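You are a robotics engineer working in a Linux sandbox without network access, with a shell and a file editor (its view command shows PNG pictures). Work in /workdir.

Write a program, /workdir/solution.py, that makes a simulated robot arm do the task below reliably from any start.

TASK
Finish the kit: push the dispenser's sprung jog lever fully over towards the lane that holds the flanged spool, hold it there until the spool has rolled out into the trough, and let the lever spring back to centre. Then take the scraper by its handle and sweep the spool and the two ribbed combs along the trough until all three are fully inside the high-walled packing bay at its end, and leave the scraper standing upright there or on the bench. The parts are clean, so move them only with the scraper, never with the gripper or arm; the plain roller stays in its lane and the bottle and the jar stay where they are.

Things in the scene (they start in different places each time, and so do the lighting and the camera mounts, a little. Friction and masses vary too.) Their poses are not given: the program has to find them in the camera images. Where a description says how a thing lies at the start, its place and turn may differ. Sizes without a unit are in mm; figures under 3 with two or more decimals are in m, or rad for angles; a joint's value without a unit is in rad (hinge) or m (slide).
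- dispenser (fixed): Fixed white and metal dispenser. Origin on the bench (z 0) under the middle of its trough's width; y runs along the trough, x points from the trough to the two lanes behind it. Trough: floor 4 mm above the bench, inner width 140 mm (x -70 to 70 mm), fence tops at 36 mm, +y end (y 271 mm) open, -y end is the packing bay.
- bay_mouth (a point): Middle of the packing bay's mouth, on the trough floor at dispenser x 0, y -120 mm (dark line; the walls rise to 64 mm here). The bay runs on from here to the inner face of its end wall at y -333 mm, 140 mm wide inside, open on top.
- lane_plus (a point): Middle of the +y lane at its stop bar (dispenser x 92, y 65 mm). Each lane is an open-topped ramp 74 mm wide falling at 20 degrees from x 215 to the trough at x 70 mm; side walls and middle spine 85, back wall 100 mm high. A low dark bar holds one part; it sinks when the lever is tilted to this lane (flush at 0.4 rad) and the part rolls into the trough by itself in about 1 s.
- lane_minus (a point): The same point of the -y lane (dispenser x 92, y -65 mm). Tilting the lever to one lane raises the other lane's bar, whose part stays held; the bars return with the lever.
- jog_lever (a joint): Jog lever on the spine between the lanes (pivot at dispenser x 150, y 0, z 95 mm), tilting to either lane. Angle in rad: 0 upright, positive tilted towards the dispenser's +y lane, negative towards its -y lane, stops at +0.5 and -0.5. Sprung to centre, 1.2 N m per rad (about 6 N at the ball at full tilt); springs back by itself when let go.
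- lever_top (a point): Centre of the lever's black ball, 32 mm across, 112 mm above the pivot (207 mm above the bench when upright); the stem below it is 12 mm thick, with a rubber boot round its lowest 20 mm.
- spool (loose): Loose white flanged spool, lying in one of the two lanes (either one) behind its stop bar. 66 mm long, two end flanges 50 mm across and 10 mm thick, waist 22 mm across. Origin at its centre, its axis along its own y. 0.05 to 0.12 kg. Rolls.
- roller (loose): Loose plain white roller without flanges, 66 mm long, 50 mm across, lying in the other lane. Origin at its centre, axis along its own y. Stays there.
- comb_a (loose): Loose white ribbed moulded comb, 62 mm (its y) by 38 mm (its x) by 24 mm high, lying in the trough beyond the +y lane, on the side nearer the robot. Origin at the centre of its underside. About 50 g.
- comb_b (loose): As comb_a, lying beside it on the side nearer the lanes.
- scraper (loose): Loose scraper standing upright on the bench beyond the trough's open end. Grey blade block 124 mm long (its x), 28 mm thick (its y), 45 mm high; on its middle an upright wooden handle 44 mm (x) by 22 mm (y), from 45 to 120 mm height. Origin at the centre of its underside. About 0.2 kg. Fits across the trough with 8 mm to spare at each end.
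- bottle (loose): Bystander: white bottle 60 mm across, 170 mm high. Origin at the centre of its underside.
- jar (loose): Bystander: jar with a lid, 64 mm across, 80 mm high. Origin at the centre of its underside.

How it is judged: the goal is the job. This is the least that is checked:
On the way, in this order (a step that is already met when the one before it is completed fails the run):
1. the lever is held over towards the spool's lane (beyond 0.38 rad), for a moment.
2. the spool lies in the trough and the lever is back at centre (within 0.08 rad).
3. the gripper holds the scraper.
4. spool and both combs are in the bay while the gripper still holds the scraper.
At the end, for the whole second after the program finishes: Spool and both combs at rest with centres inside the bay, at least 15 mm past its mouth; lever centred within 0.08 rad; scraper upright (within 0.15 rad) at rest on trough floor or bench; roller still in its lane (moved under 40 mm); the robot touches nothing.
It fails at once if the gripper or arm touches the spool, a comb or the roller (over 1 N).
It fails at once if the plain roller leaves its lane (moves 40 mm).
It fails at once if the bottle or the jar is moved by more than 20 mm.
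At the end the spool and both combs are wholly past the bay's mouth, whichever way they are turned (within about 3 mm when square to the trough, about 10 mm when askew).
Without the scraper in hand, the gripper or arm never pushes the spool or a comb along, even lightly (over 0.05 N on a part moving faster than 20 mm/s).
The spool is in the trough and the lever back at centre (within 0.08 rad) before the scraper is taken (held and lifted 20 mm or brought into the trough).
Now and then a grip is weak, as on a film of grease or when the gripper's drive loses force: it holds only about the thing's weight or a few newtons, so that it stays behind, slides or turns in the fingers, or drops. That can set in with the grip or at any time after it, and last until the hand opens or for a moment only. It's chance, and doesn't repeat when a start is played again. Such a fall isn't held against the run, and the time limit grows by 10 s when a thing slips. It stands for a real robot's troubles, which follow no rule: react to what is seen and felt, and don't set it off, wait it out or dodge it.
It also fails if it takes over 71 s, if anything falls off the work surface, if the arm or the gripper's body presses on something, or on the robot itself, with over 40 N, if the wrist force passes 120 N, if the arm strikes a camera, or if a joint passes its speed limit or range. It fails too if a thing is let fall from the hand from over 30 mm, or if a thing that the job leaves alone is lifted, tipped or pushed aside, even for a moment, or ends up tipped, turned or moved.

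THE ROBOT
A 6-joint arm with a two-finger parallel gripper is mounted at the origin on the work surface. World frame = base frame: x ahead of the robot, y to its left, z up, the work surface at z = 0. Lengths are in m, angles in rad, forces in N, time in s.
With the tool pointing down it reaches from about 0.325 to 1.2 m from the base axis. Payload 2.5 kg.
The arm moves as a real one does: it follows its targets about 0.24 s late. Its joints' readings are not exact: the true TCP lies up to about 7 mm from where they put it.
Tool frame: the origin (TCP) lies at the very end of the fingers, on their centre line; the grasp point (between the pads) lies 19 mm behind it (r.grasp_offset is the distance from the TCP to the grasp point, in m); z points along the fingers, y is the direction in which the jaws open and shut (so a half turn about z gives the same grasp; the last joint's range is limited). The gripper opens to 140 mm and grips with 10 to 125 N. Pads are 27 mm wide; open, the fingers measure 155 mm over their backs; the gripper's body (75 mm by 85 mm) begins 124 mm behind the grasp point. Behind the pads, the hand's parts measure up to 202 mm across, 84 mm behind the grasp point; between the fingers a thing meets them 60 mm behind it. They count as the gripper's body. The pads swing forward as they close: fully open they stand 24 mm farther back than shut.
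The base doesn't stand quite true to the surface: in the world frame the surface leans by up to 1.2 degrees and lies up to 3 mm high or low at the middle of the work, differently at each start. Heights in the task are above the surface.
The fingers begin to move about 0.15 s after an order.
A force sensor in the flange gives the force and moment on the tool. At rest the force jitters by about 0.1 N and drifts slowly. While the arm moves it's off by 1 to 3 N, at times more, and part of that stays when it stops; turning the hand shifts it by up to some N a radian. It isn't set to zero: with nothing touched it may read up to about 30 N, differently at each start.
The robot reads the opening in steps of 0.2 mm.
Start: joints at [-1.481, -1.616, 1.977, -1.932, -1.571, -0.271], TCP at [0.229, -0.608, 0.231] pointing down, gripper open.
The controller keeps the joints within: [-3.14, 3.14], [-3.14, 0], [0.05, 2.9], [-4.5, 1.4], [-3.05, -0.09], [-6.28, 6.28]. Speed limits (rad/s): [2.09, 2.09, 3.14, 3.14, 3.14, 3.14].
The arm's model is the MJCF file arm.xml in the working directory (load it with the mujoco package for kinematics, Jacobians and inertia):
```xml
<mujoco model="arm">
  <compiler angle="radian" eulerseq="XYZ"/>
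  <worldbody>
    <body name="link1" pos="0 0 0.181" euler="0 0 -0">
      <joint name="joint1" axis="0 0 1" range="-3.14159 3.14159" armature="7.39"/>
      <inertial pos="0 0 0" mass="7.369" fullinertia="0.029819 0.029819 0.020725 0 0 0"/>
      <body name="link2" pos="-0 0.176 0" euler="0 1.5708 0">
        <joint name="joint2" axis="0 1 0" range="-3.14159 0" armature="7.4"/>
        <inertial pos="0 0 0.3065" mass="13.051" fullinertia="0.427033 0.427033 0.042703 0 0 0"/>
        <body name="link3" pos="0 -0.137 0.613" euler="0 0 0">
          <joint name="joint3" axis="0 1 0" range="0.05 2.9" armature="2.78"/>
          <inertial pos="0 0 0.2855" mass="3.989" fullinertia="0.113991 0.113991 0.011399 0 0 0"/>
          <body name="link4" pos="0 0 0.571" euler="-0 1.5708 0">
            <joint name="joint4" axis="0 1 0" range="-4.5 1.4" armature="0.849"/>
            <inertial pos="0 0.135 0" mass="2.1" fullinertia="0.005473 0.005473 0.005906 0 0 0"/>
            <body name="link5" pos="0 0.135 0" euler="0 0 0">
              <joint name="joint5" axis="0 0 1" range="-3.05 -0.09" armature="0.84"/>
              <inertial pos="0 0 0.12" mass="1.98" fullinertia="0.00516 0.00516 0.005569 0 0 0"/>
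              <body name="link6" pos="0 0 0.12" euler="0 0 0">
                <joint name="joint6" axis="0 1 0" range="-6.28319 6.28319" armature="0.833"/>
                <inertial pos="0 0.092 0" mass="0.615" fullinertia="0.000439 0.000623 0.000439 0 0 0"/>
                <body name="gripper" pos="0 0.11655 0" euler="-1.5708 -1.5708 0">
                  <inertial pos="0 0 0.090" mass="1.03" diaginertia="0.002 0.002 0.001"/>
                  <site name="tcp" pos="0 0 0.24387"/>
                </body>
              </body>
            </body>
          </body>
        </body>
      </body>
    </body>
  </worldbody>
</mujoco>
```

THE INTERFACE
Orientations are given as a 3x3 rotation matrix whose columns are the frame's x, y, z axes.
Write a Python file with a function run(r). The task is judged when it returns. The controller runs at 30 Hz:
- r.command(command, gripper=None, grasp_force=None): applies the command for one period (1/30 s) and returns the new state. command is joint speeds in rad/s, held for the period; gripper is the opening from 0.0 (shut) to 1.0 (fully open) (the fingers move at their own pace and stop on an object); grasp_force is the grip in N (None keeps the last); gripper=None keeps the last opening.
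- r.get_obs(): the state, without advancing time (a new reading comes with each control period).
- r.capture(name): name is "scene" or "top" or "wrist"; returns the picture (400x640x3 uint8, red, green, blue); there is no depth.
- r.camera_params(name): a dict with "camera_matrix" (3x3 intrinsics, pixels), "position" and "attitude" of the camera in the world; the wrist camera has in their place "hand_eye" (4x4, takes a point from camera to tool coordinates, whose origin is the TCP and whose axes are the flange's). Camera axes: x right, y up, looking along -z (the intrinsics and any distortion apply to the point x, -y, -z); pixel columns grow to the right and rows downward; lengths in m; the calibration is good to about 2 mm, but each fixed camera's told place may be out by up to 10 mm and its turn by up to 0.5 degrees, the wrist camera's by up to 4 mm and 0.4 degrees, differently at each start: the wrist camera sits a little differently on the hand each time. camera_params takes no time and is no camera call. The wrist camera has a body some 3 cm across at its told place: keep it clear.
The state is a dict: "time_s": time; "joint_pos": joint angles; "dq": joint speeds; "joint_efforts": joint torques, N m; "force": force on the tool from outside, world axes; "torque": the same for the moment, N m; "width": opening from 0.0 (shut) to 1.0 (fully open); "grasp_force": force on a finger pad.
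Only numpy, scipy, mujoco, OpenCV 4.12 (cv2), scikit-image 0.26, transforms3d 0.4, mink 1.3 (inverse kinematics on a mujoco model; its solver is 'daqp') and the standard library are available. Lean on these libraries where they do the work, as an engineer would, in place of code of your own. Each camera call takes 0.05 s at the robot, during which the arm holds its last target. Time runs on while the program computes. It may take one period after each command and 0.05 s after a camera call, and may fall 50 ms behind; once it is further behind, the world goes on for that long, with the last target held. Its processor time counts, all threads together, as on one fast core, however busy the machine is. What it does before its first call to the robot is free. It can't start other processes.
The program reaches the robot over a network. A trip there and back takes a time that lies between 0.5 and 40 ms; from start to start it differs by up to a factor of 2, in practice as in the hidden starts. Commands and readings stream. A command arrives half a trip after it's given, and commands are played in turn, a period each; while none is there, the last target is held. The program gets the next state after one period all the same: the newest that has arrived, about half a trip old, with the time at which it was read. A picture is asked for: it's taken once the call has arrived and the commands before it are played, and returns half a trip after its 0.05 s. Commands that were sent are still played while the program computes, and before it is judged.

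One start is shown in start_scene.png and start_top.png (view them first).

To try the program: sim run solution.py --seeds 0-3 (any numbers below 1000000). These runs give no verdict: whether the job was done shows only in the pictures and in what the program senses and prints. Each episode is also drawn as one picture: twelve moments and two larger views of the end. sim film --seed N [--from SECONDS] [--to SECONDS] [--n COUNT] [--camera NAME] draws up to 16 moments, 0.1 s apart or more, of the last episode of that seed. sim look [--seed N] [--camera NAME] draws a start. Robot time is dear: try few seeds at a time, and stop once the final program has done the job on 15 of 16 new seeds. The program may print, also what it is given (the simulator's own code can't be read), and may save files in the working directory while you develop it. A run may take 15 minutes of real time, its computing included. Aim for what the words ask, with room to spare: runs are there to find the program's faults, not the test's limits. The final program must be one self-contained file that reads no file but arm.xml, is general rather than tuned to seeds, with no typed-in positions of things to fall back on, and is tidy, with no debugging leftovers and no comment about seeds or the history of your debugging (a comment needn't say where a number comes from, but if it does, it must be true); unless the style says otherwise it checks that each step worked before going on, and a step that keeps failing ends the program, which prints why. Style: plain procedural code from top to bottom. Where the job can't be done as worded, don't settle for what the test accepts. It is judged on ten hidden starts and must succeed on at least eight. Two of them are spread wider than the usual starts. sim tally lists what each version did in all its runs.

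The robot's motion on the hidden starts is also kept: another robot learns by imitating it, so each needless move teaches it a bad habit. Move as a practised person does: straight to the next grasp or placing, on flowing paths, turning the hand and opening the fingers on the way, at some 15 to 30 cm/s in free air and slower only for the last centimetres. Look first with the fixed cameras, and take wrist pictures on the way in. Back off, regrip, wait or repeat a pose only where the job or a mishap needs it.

View /workdir/start_scene.png

View /workdir/start_top.png

```bash
cd /workdir; ls -la; sim --help; sim run --help; sim look --help; sim film --help; nproc
```

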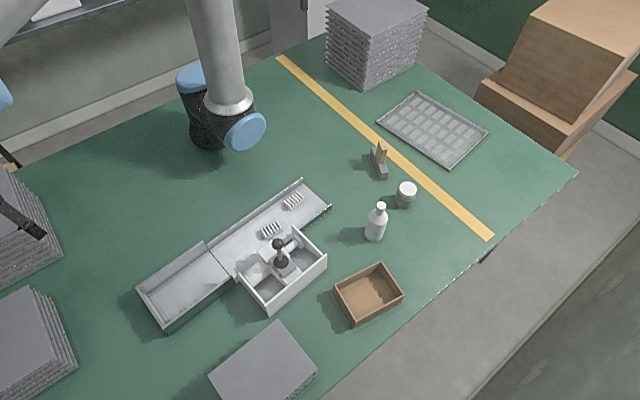

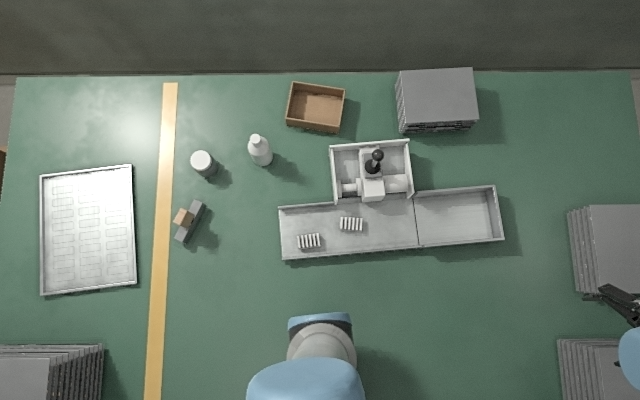

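```text
total 688
drwxr-xr-x  3 agent agent   4096 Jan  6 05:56 .
drwxr-xr-x 23 root  root    4096 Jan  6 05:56 ..
-rw-r--r--  1 agent agent   1916 Jan  1  1970 arm.xml
drwxr-xr-x  2 agent agent   4096 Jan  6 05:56 pics
-rw-r--r--  1 agent agent 380495 Jan  1  1970 start_scene.png
-rw-r--r--  1 agent agent 306438 Jan  1  1970 start_top.png
usage: sim [-h] {run,look,film,tally} ...

positional arguments:
  {run,look,film,tally}

options:
  -h, --help            show this help message and exit
usage: sim run [-h] [--seeds SEEDS] [--film] program

positional arguments:
  program

options:
  -h, --help     show this help message and exit
  --seeds SEEDS
  --film
usage: sim look [-h] [--seed SEED] [--camera CAMERA]

options:
  -h, --help       show this help message and exit
  --seed SEED
  --camera CAMERA
usage: sim film [-h] [--seed SEED] [--from START] [--to STOP] [--n N]
                [--camera CAMERA]

options:
  -h, --help       show this help message and exit
  --seed SEED
  --from START
  --to STOP
  --n N
  --camera CAMERA
4
```

```bash
cd /workdir; for s in 0 1 2 3 4 5; do sim look --seed $s --camera top; done; sim look --seed 1; sim look --seed 1 --camera wrist; ls -la . pics; sim tally
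```

```text
picture: /workdir/pics/look_1.png
picture: /workdir/pics/look_2.png
picture: /workdir/pics/look_3.png
picture: /workdir/pics/look_4.png
picture: /workdir/pics/look_5.png
picture: /workdir/pics/look_6.png
picture: /workdir/pics/look_7.png
picture: /workdir/pics/look_8.png
.:
total 688
drwxr-xr-x  3 agent agent   4096 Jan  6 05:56 .
drwxr-xr-x 23 root  root    4096 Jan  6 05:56 ..
-rw-r--r--  1 agent agent   1916 Jan  1  1970 arm.xml
drwxr-xr-x  2 agent agent   4096 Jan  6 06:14 pics
-rw-r--r--  1 agent agent 380495 Jan  1  1970 start_scene.png
-rw-r--r--  1 agent agent 306438 Jan  1  1970 start_top.png

pics:
total 2480
drwxr-xr-x 2 agent agent   4096 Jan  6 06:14 .
drwxr-xr-x 3 agent agent   4096 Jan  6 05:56 ..
-rw-r--r-- 1 agent agent 306727 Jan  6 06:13 look_1.png
-rw-r--r-- 1 agent agent 305848 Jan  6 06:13 look_2.png
-rw-r--r-- 1 agent agent 309476 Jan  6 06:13 look_3.png
-rw-r--r-- 1 agent agent 302818 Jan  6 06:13 look_4.png
-rw-r--r-- 1 agent agent 307299 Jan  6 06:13 look_5.png
-rw-r--r-- 1 agent agent 309918 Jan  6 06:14 look_6.png
-rw-r--r-- 1 agent agent 384232 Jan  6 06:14 look_7.png
-rw-r--r-- 1 agent agent 291687 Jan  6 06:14 look_8.png
no runs yet
```

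```bash
cd /workdir; mkdir -p dev; cat > dev/mont.py <<'E'
import sys,cv2,numpy as np
def mont(ims,cols):
    h,w=ims[0].shape[:2]
    while len(ims)%cols: ims.append(np.zeros_like(ims[0]))
    return np.vstack([np.hstack(ims[i:i+cols]) for i in range(0,len(ims),cols)])
if __name__=="__main__":
    cv2.imwrite(sys.argv[1],mont([cv2.imread(f) for f in sys.argv[3:]],int(sys.argv[2])))
E
python dev/mont.py dev/m.png 2 pics/look_[1-8].png
```

View /workdir/dev/m.png

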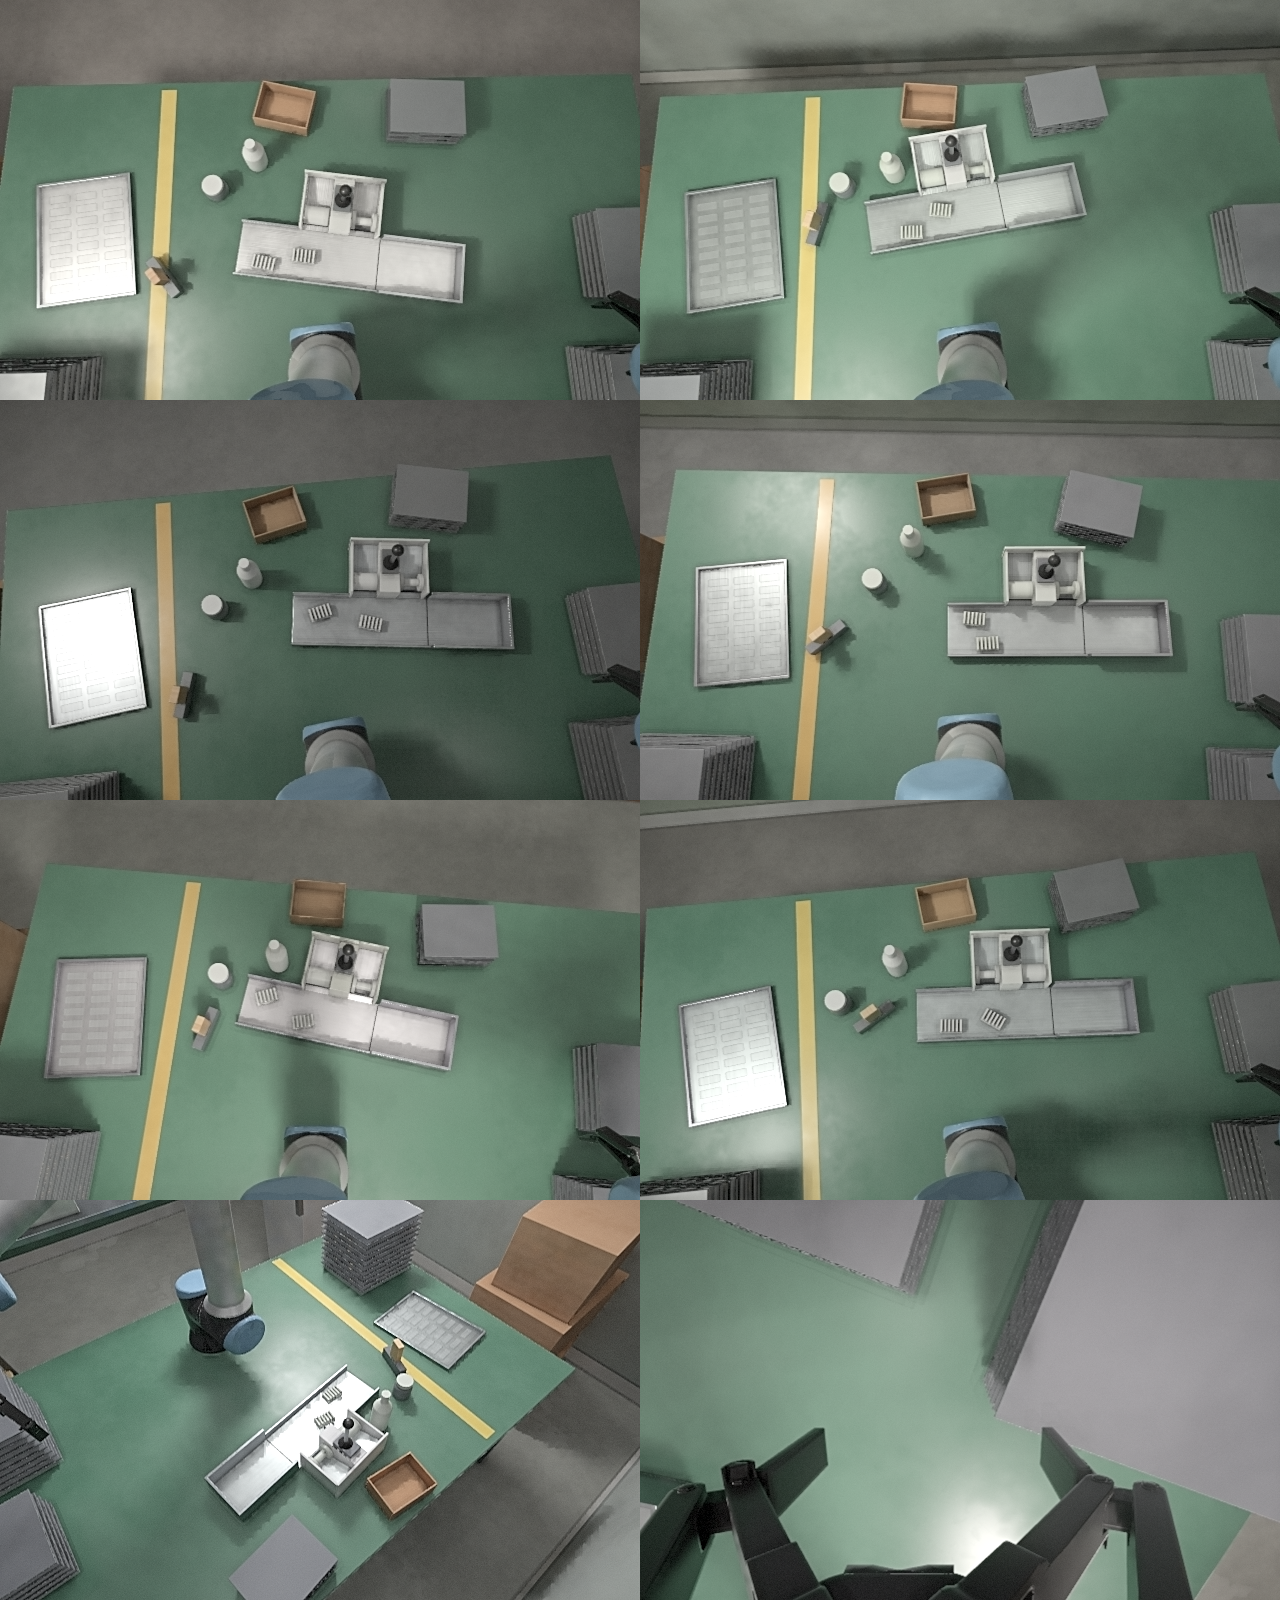

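```bash
cd /workdir; mkdir -p data; cat > dev/probe.py <<'E'
import pickle,numpy as np,hashlib
def run(r):
    d={n:(r.capture(n),r.camera_params(n)) for n in("top","scene","wrist")}
    d['obs']=r.get_obs()
    k=hashlib.md5(np.array(d['top'][1]['position']).tobytes()).hexdigest()[:6]
    pickle.dump(d,open(f'data/s_{k}.pkl','wb'))
    print("key",k)
E
time sim run dev/probe.py --seeds 0-11; ls data; python -c "
import pickle,glob,numpy as np
np.set_printoptions(precision=4,suppress=True)
for f in glob.glob('data/*.pkl')[:2]:
    d=pickle.load(open(f,'rb'))
    for n in ('top','scene','wrist'): print(n,d[n][1])
    print(d['obs'])
"
```

```text
seed 0: ran (1.47 s)
  peaks (forces smoothed over 0.04 s; joint_speed as a share of its limit): {'wrist_N': 0.05, 'joint_speed': 0.0}
  printed:
    key 5caa10
seed 1: ran (1.47 s)
  peaks (forces smoothed over 0.04 s; joint_speed as a share of its limit): {'wrist_N': 0.03, 'joint_speed': 0.0}
  printed:
    key fb3010
seed 2: ran (1.47 s)
  peaks (forces smoothed over 0.04 s; joint_speed as a share of its limit): {'wrist_N': 0.02, 'joint_speed': 0.0}
  printed:
    key c80cd0
seed 3: ran (1.47 s)
  peaks (forces smoothed over 0.04 s; joint_speed as a share of its limit): {'wrist_N': 0.04, 'joint_speed': 0.0}
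  printed:
    key 7d6e78
seed 4: ran (1.47 s)
  peaks (forces smoothed over 0.04 s; joint_speed as a share of its limit): {'wrist_N': 0.04, 'joint_speed': 0.0}
  printed:
    key d032a1
seed 5: ran (1.47 s)
  peaks (forces smoothed over 0.04 s; joint_speed as a share of its limit): {'wrist_N': 0.03, 'joint_speed': 0.0}
  printed:
    key dfc900
seed 6: ran (1.47 s)
  peaks (forces smoothed over 0.04 s; joint_speed as a share of its limit): {'wrist_N': 0.03, 'joint_speed': 0.0}
  printed:
    key f8fce5
seed 7: ran (1.47 s)
  peaks (forces smoothed over 0.04 s; joint_speed as a share of its limit): {'wrist_N': 0.03, 'joint_speed': 0.0}
  printed:
    key 86582a
seed 8: ran (1.47 s)
  peaks (forces smoothed over 0.04 s; joint_speed as a share of its limit): {'wrist_N': 0.04, 'joint_speed': 0.0}
  printed:
    key 3976a0
seed 9: ran (1.47 s)
  peaks (forces smoothed over 0.04 s; joint_speed as a share of its limit): {'wrist_N': 0.03, 'joint_speed': 0.0}
  printed:
    key 4ac52d
seed 10: ran (1.47 s)
  peaks (forces smoothed over 0.04 s; joint_speed as a share of its limit): {'wrist_N': 0.03, 'joint_speed': 0.0}
  printed:
    key 1c9849
seed 11: ran (1.47 s)
  peaks (forces smoothed over 0.04 s; joint_speed as a share of its limit): {'wrist_N': 0.03, 'joint_speed': 0.0}
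  printed:
    key e895df
12 run
s_1c9849.pkl
s_3976a0.pkl
s_4ac52d.pkl
s_5caa10.pkl
s_7d6e78.pkl
s_86582a.pkl
s_c80cd0.pkl
s_d032a1.pkl
s_dfc900.pkl
s_e895df.pkl
s_f8fce5.pkl
s_fb3010.pkl
top {'camera_matrix': array([[443.7032,   0.    , 315.2723],
       [  0.    , 443.7032, 194.6612],
       [  0.    ,   0.    ,   1.    ]]), 'position': array([0.3353, 0.0372, 1.2642]), 'attitude': array([[-0.1074,  0.9719, -0.2096],
       [-0.994 , -0.1092,  0.0031],
       [-0.0199,  0.2087,  0.9778]])}
scene {'camera_matrix': array([[370.1091,   0.    , 317.6256],
       [  0.    , 370.1091, 203.0859],
       [  0.    ,   0.    ,   1.    ]]), 'position': array([ 1.0656, -0.3504,  1.0532]), 'attitude': array([[ 0.6075, -0.6669,  0.4315],
       [ 0.7941,  0.4953, -0.3523],
       [ 0.0212,  0.5567,  0.8305]])}
wrist {'camera_matrix': array([[322.8012,   0.    , 319.9274],
       [  0.    , 322.8012, 199.8178],
       [  0.    ,   0.    ,   1.    ]]), 'hand_eye': array([[ 0.0002,  0.974 ,  0.2265,  0.0757],
       [ 1.    , -0.0003,  0.0003,  0.0141],
       [ 0.0004,  0.2265, -0.974 , -0.2246],
       [ 0.    ,  0.    ,  0.    ,  1.    ]])}
{'time_s': 0.1667, 'joint_pos': array([-1.481 , -1.6163,  1.9774, -1.9319, -1.5708, -0.271 ]), 'dq': array([ 0.    , -0.0013, -0.0013,  0.0009, -0.0001, -0.0006]), 'joint_efforts': array([ -0.6326, -38.9909, -44.8368,  -4.2986,   0.0142,   0.0071]), 'force': array([ 0.9699, -5.7447, -1.341 ]), 'torque': array([-0.3988, -0.0245, -0.1676]), 'grasp_force': 0.0, 'width': 1.0008571428571427}
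top {'camera_matrix': array([[443.7032,   0.    , 315.2723],
       [  0.    , 443.7032, 194.6612],
       [  0.    ,   0.    ,   1.    ]]), 'position': array([0.3068, 0.0164, 1.2582]), 'attitude': array([[ 0.1078,  0.9653, -0.238 ],
       [-0.9941,  0.1028, -0.0332],
       [-0.0075,  0.2402,  0.9707]])}
scene {'camera_matrix': array([[370.1091,   0.    , 317.6256],
       [  0.    , 370.1091, 203.0859],
       [  0.    ,   0.    ,   1.    ]]), 'position': array([ 1.0405, -0.3532,  1.0345]), 'attitude': array([[ 0.6416, -0.6381,  0.4256],
       [ 0.767 ,  0.5327, -0.3576],
       [ 0.0015,  0.5559,  0.8313]])}
wrist {'camera_matrix': array([[322.8012,   0.    , 319.9274],
       [  0.    , 322.8012, 199.8178],
       [  0.    ,   0.    ,   1.    ]]), 'hand_eye': array([[ 0.0002,  0.974 ,  0.2265,  0.0757],
       [ 1.    , -0.0003,  0.0003,  0.0141],
       [ 0.0004,  0.2265, -0.974 , -0.2246],
       [ 0.    ,  0.    ,  0.    ,  1.    ]])}
{'time_s': 0.1667, 'joint_pos': array([-1.481 , -1.6163,  1.9774, -1.9319, -1.5708, -0.271 ]), 'dq': array([-0.0005, -0.0008, -0.0008, -0.0008,  0.0015, -0.0002]), 'joint_efforts': array([ -0.9249, -39.1344, -44.8102,  -4.3064,  -0.031 ,   0.0198]), 'force': array([ 1.402 , -4.866 ,  0.4224]), 'torque': array([-0.116 , -0.0399, -0.0397]), 'grasp_force': 0.0, 'width': 1.0008571428571427}

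real	0m27.391s
user	0m0.039s
sys	0m0.011s
```

```bash
cd /workdir; i=0; for k in 5caa10 fb3010 c80cd0 7d6e78 d032a1 dfc900 f8fce5 86582a 3976a0 4ac52d 1c9849 e895df; do mv data/s_$k.pkl data/start$i.pkl; i=$((i+1)); done
cat > dev/v.py <<'E'
import pickle,cv2,numpy as np,sys
sys.path.insert(0,'dev')
from mont import mont
D=[pickle.load(open(f'data/start{i}.pkl','rb')) for i in range(12)]
cv2.imwrite('dev/m.png',mont([D[i][c][0][...,::-1] for i in range(6,12) for c in('top','scene')],3))
ims=[]
for i in (0,3):
    ims.append(cv2.resize(D[i]['top'][0][120:320,130:550,::-1],None,fx=4,fy=4,interpolation=cv2.INTER_CUBIC))
cv2.imwrite('dev/m2.png',mont(ims,1))
import mujoco
m=mujoco.MjModel.from_xml_path('arm.xml');d=mujoco.MjData(m);d.qpos[:]=D[0]['obs']['joint_pos'];mujoco.mj_forward(m,d);print(d.site_xpos,d.site_xmat.reshape(3,3))
E
python dev/v.py
```

View /workdir/dev/m.png

View /workdir/dev/m2.png

```text
[[ 0.22945964 -0.60816291  0.23120381]] [[ 3.53023131e-01 -9.35614594e-01 -8.74606399e-06]
 [-9.35614594e-01 -3.53023131e-01  8.78984539e-06]
 [-1.13114705e-05  5.07992636e-06 -1.00000000e+00]]
```

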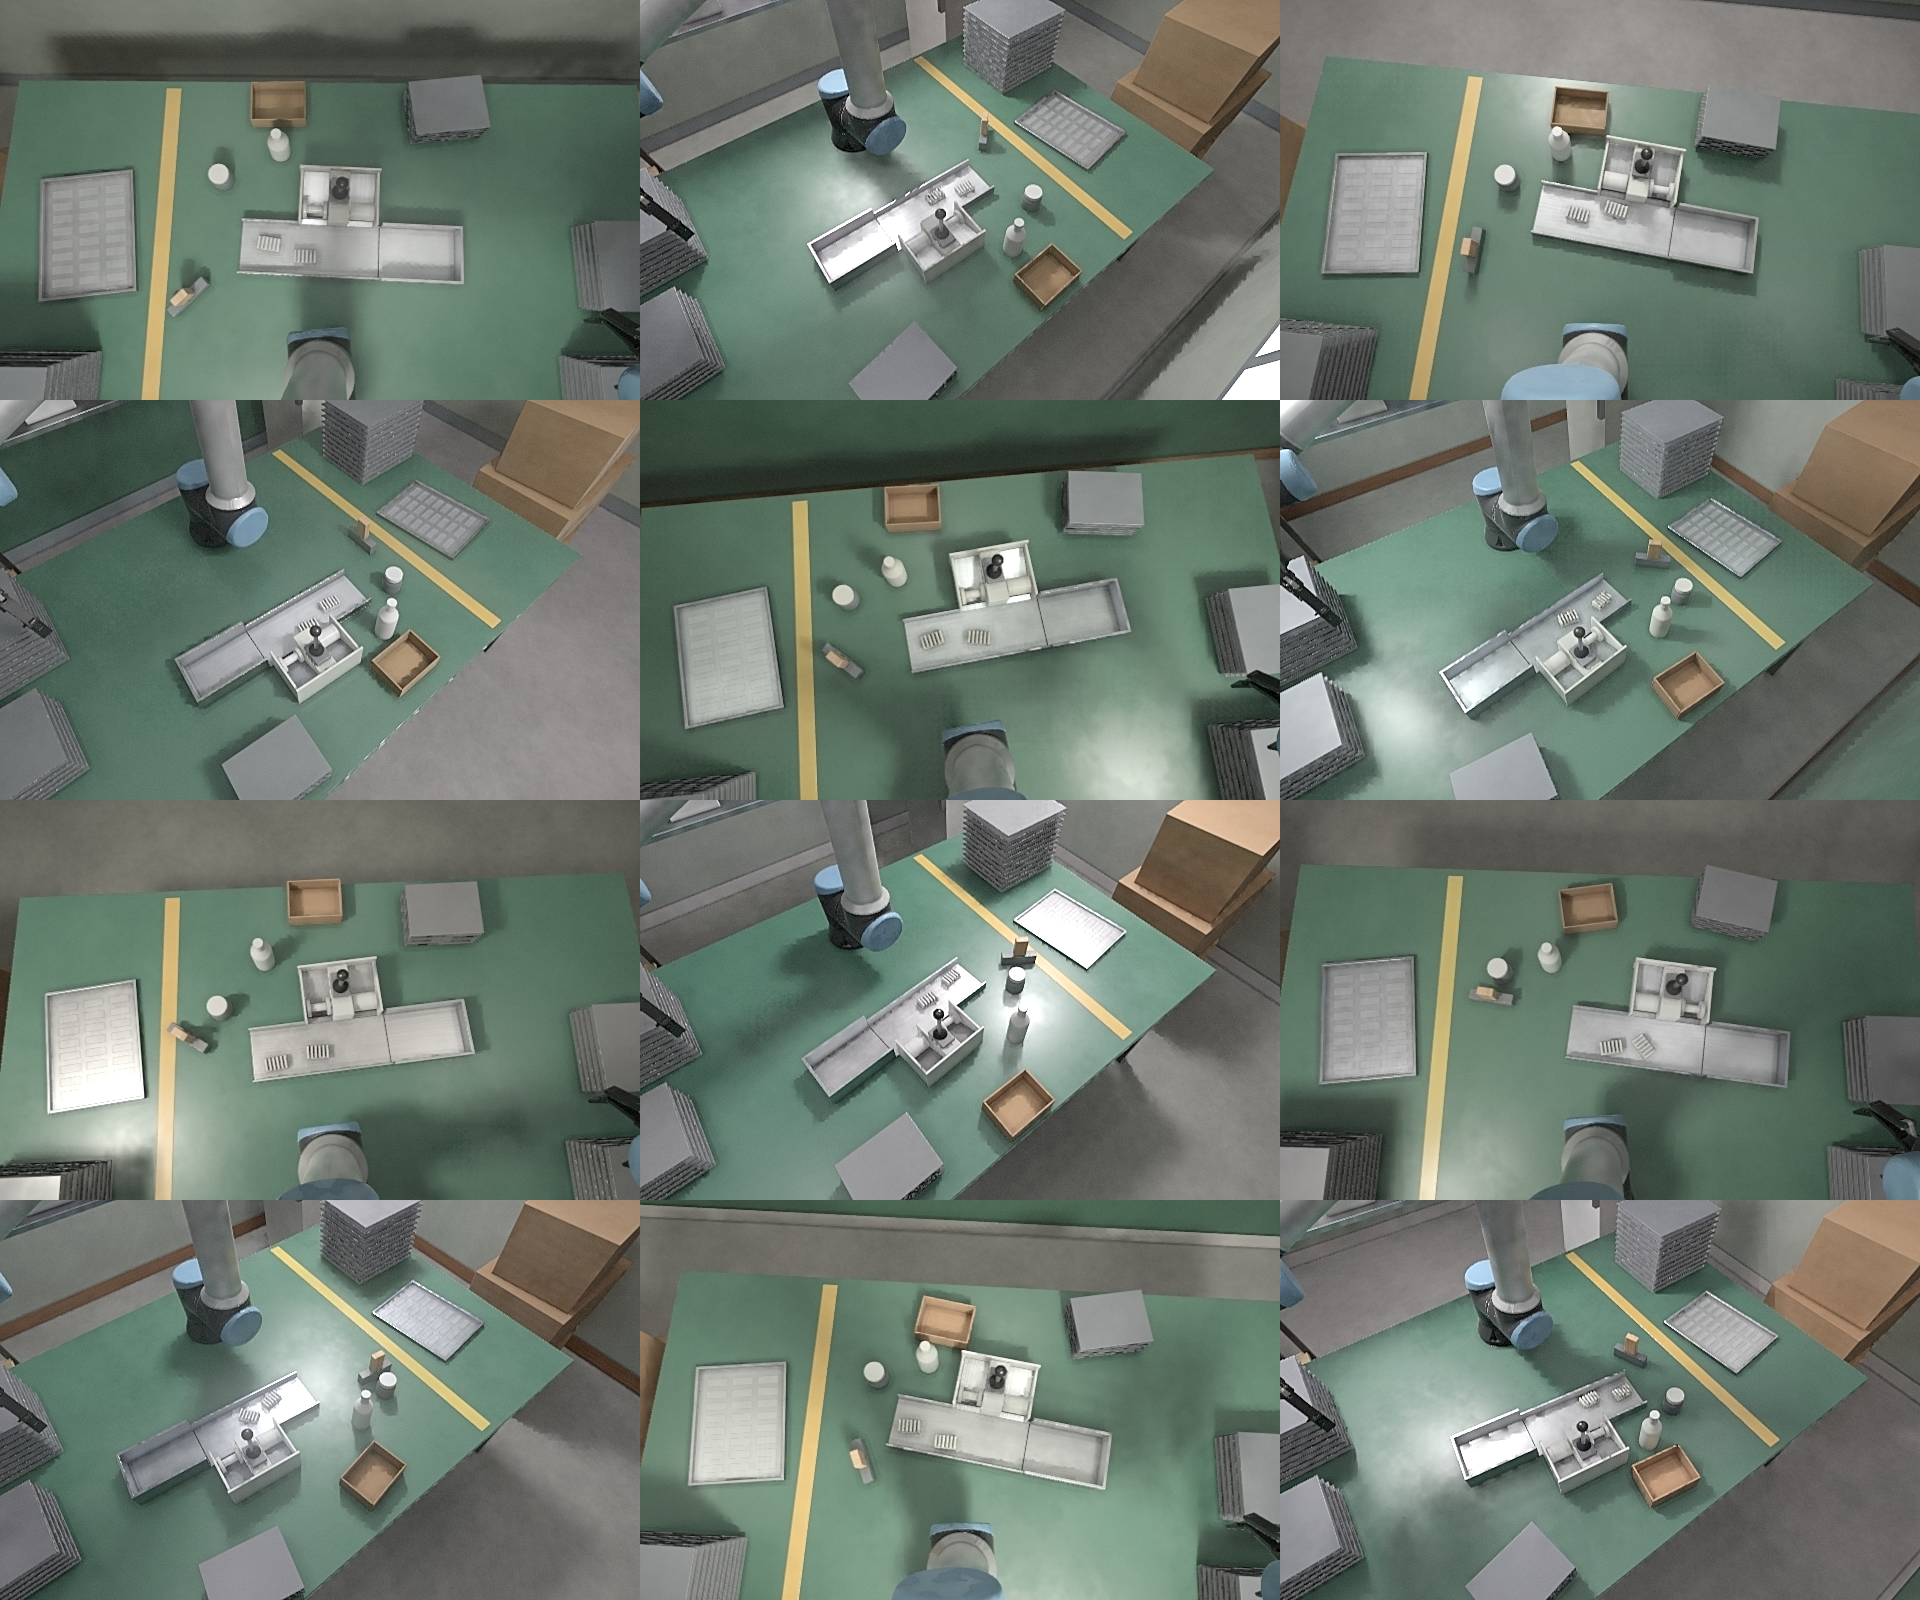

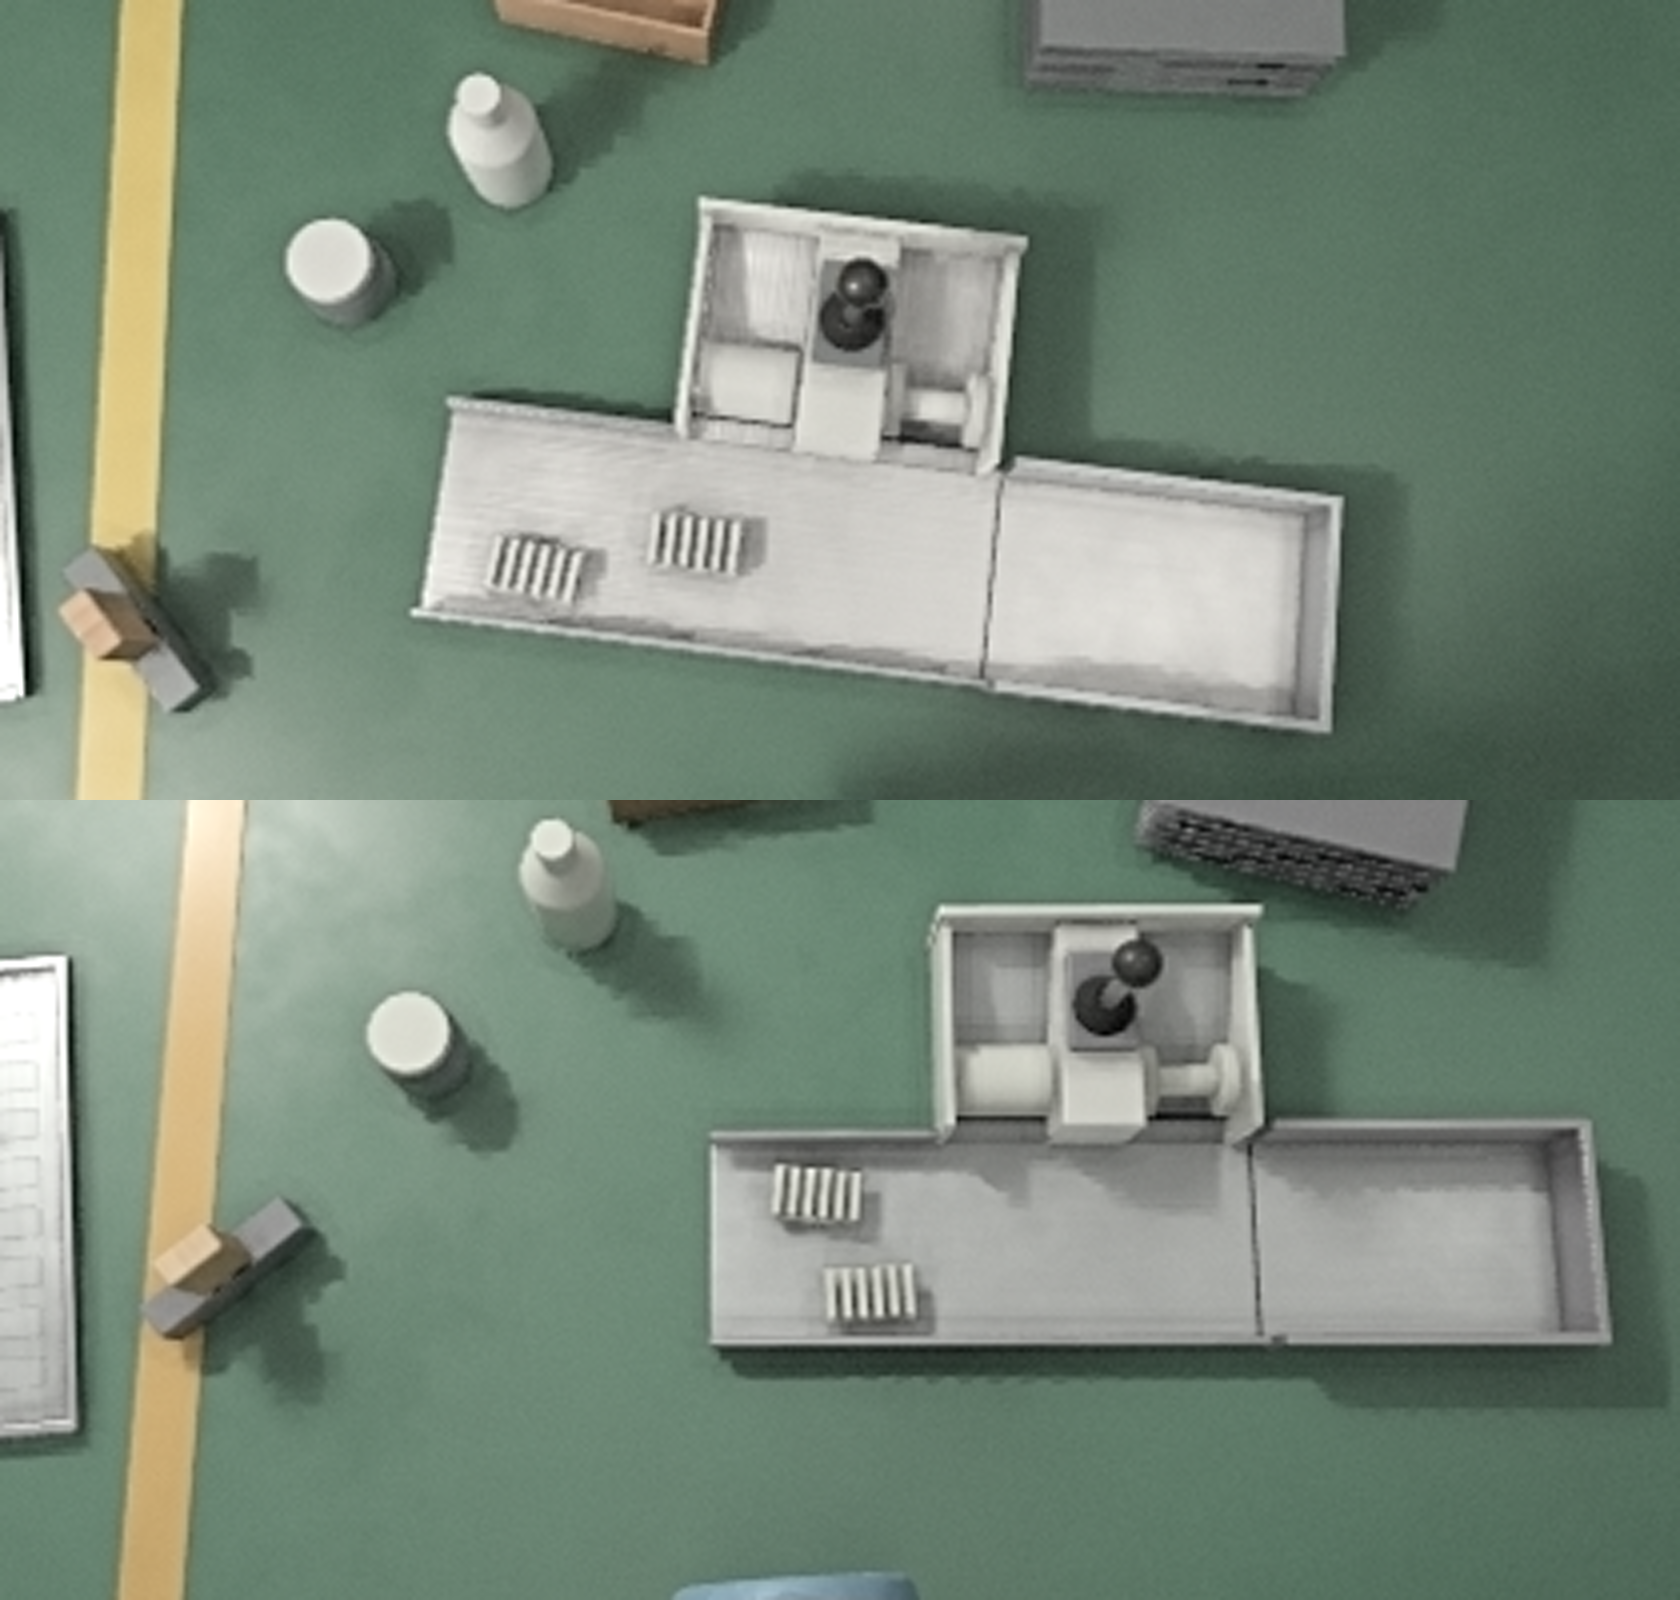

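```bash
cd /workdir; cat > dev/p0.py <<'E'
import numpy as np, cv2, mujoco, mink
from collections import namedtuple
from scipy.spatial.transform import Rotation
View = namedtuple("View", "image K pose")
def frame(p=(0,0,0), yaw=0.0):
    T=np.eye(4); T[:3,:3]=Rotation.from_euler('z',yaw).as_matrix(); T[:3,3]=p; return T
def apply(T,p): return np.asarray(p)@T[:3,:3].T+T[:3,3]
def mkview(img,c,tool=None):
    if tool is None:
        T=np.eye(4);T[:3,:3]=c['attitude'];T[:3,3]=c['position']
    else: T=tool@c['hand_eye']
    return View(img,np.array(c['camera_matrix']),T@np.diag([1,-1,-1,1.]))
def project(v,p):
    q=apply(np.linalg.inv(v.pose),p)@v.K.T
    return q[...,:2]/q[...,2:]
def sample(img,px):
    return cv2.remap(img,px.astype(np.float32),None,cv2.INTER_LINEAR,borderMode=cv2.BORDER_REPLICATE)
def colours(img):
    r,g,b=cv2.split(cv2.GaussianBlur(img.astype(np.float32),(0,0),0.7))
    s=(r+g+b)/3+10
    return (g-(r+b)/2)/s,(g-r)/s,(r-b)/s
def coarse(top):
    cell=.008
    xs,ys=np.arange(0,1.2,cell),np.arange(-.75,.75,cell)
    grid=np.stack(np.meshgrid(xs,ys,[.05],indexing='ij'),-1)[:,:,0]
    green=colours(top.image)[1]
    m=sample(np.clip(1-np.abs(green)/.1,0,1),project(top,grid))
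    n=48
    loc=np.stack(np.meshgrid(np.arange(-n,n+1)*cell,np.arange(-n,n+1)*cell,[0],indexing='ij'),-1)[:,:,0]
    best=(-1,)
    for yaw in np.radians(np.arange(-60,61,3)):
        p=apply(frame(yaw=-yaw),loc);x,y=p[...,0],p[...,1]
        ins=(((abs(x)<.076)&(y>-.339)&(y<.271))|((x>0)&(x<.23)&(abs(y)<.11))).astype(np.float32)
        ring=cv2.dilate(ins,np.ones((7,7)))-ins
        res=cv2.matchTemplate(m,ins/ins.sum()-ring/ring.sum(),cv2.TM_CCORR)
        _,s,_,(j,i)=cv2.minMaxLoc(res)
        best=max(best,(s,xs[i+n],ys[j+n],yaw))
    return best
E
cat > dev/t0.py <<'E'
import sys,pickle,time;sys.path.insert(0,'dev')
from p0 import *
from mont import mont
ims=[]
for i in range(12):
    d=pickle.load(open(f'data/start{i}.pkl','rb'));v=mkview(*d['top'])
    t=time.time();print(i,np.round(coarse(v),3),time.time()-t)
    if i in(0,3,8):
      for c in colours(v.image)[1:]: ims.append(np.clip(128+c*300,0,255).astype(np.uint8))
cv2.imwrite('dev/m.png',mont(ims,2))
E
python dev/t0.py
```

View /workdir/dev/m.png

```text
0 [ 0.849  0.432 -0.022 -0.157] 0.4745209217071533
1 [0.671 0.56  0.034 0.157] 0.291729211807251
2 [ 0.778  0.52  -0.166 -0.105] 0.22188043594360352
3 [ 0.786  0.496 -0.198  0.052] 0.2480921745300293
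4 [ 0.751  0.544 -0.006 -0.105] 0.23237085342407227
5 [ 0.687  0.536 -0.126 -0.052] 0.2121748924255371
6 [ 0.785  0.456 -0.038  0.   ] 0.21646904945373535
7 [ 0.797  0.536 -0.054 -0.052] 0.23907136917114258
8 [ 0.663  0.504 -0.11   0.105] 0.19257616996765137
9 [ 0.777  0.48  -0.046  0.105] 0.20301437377929688
10 [ 0.857  0.448 -0.174 -0.105] 0.1939558982849121
11 [ 0.822  0.48  -0.038 -0.105] 0.22819137573242188
```

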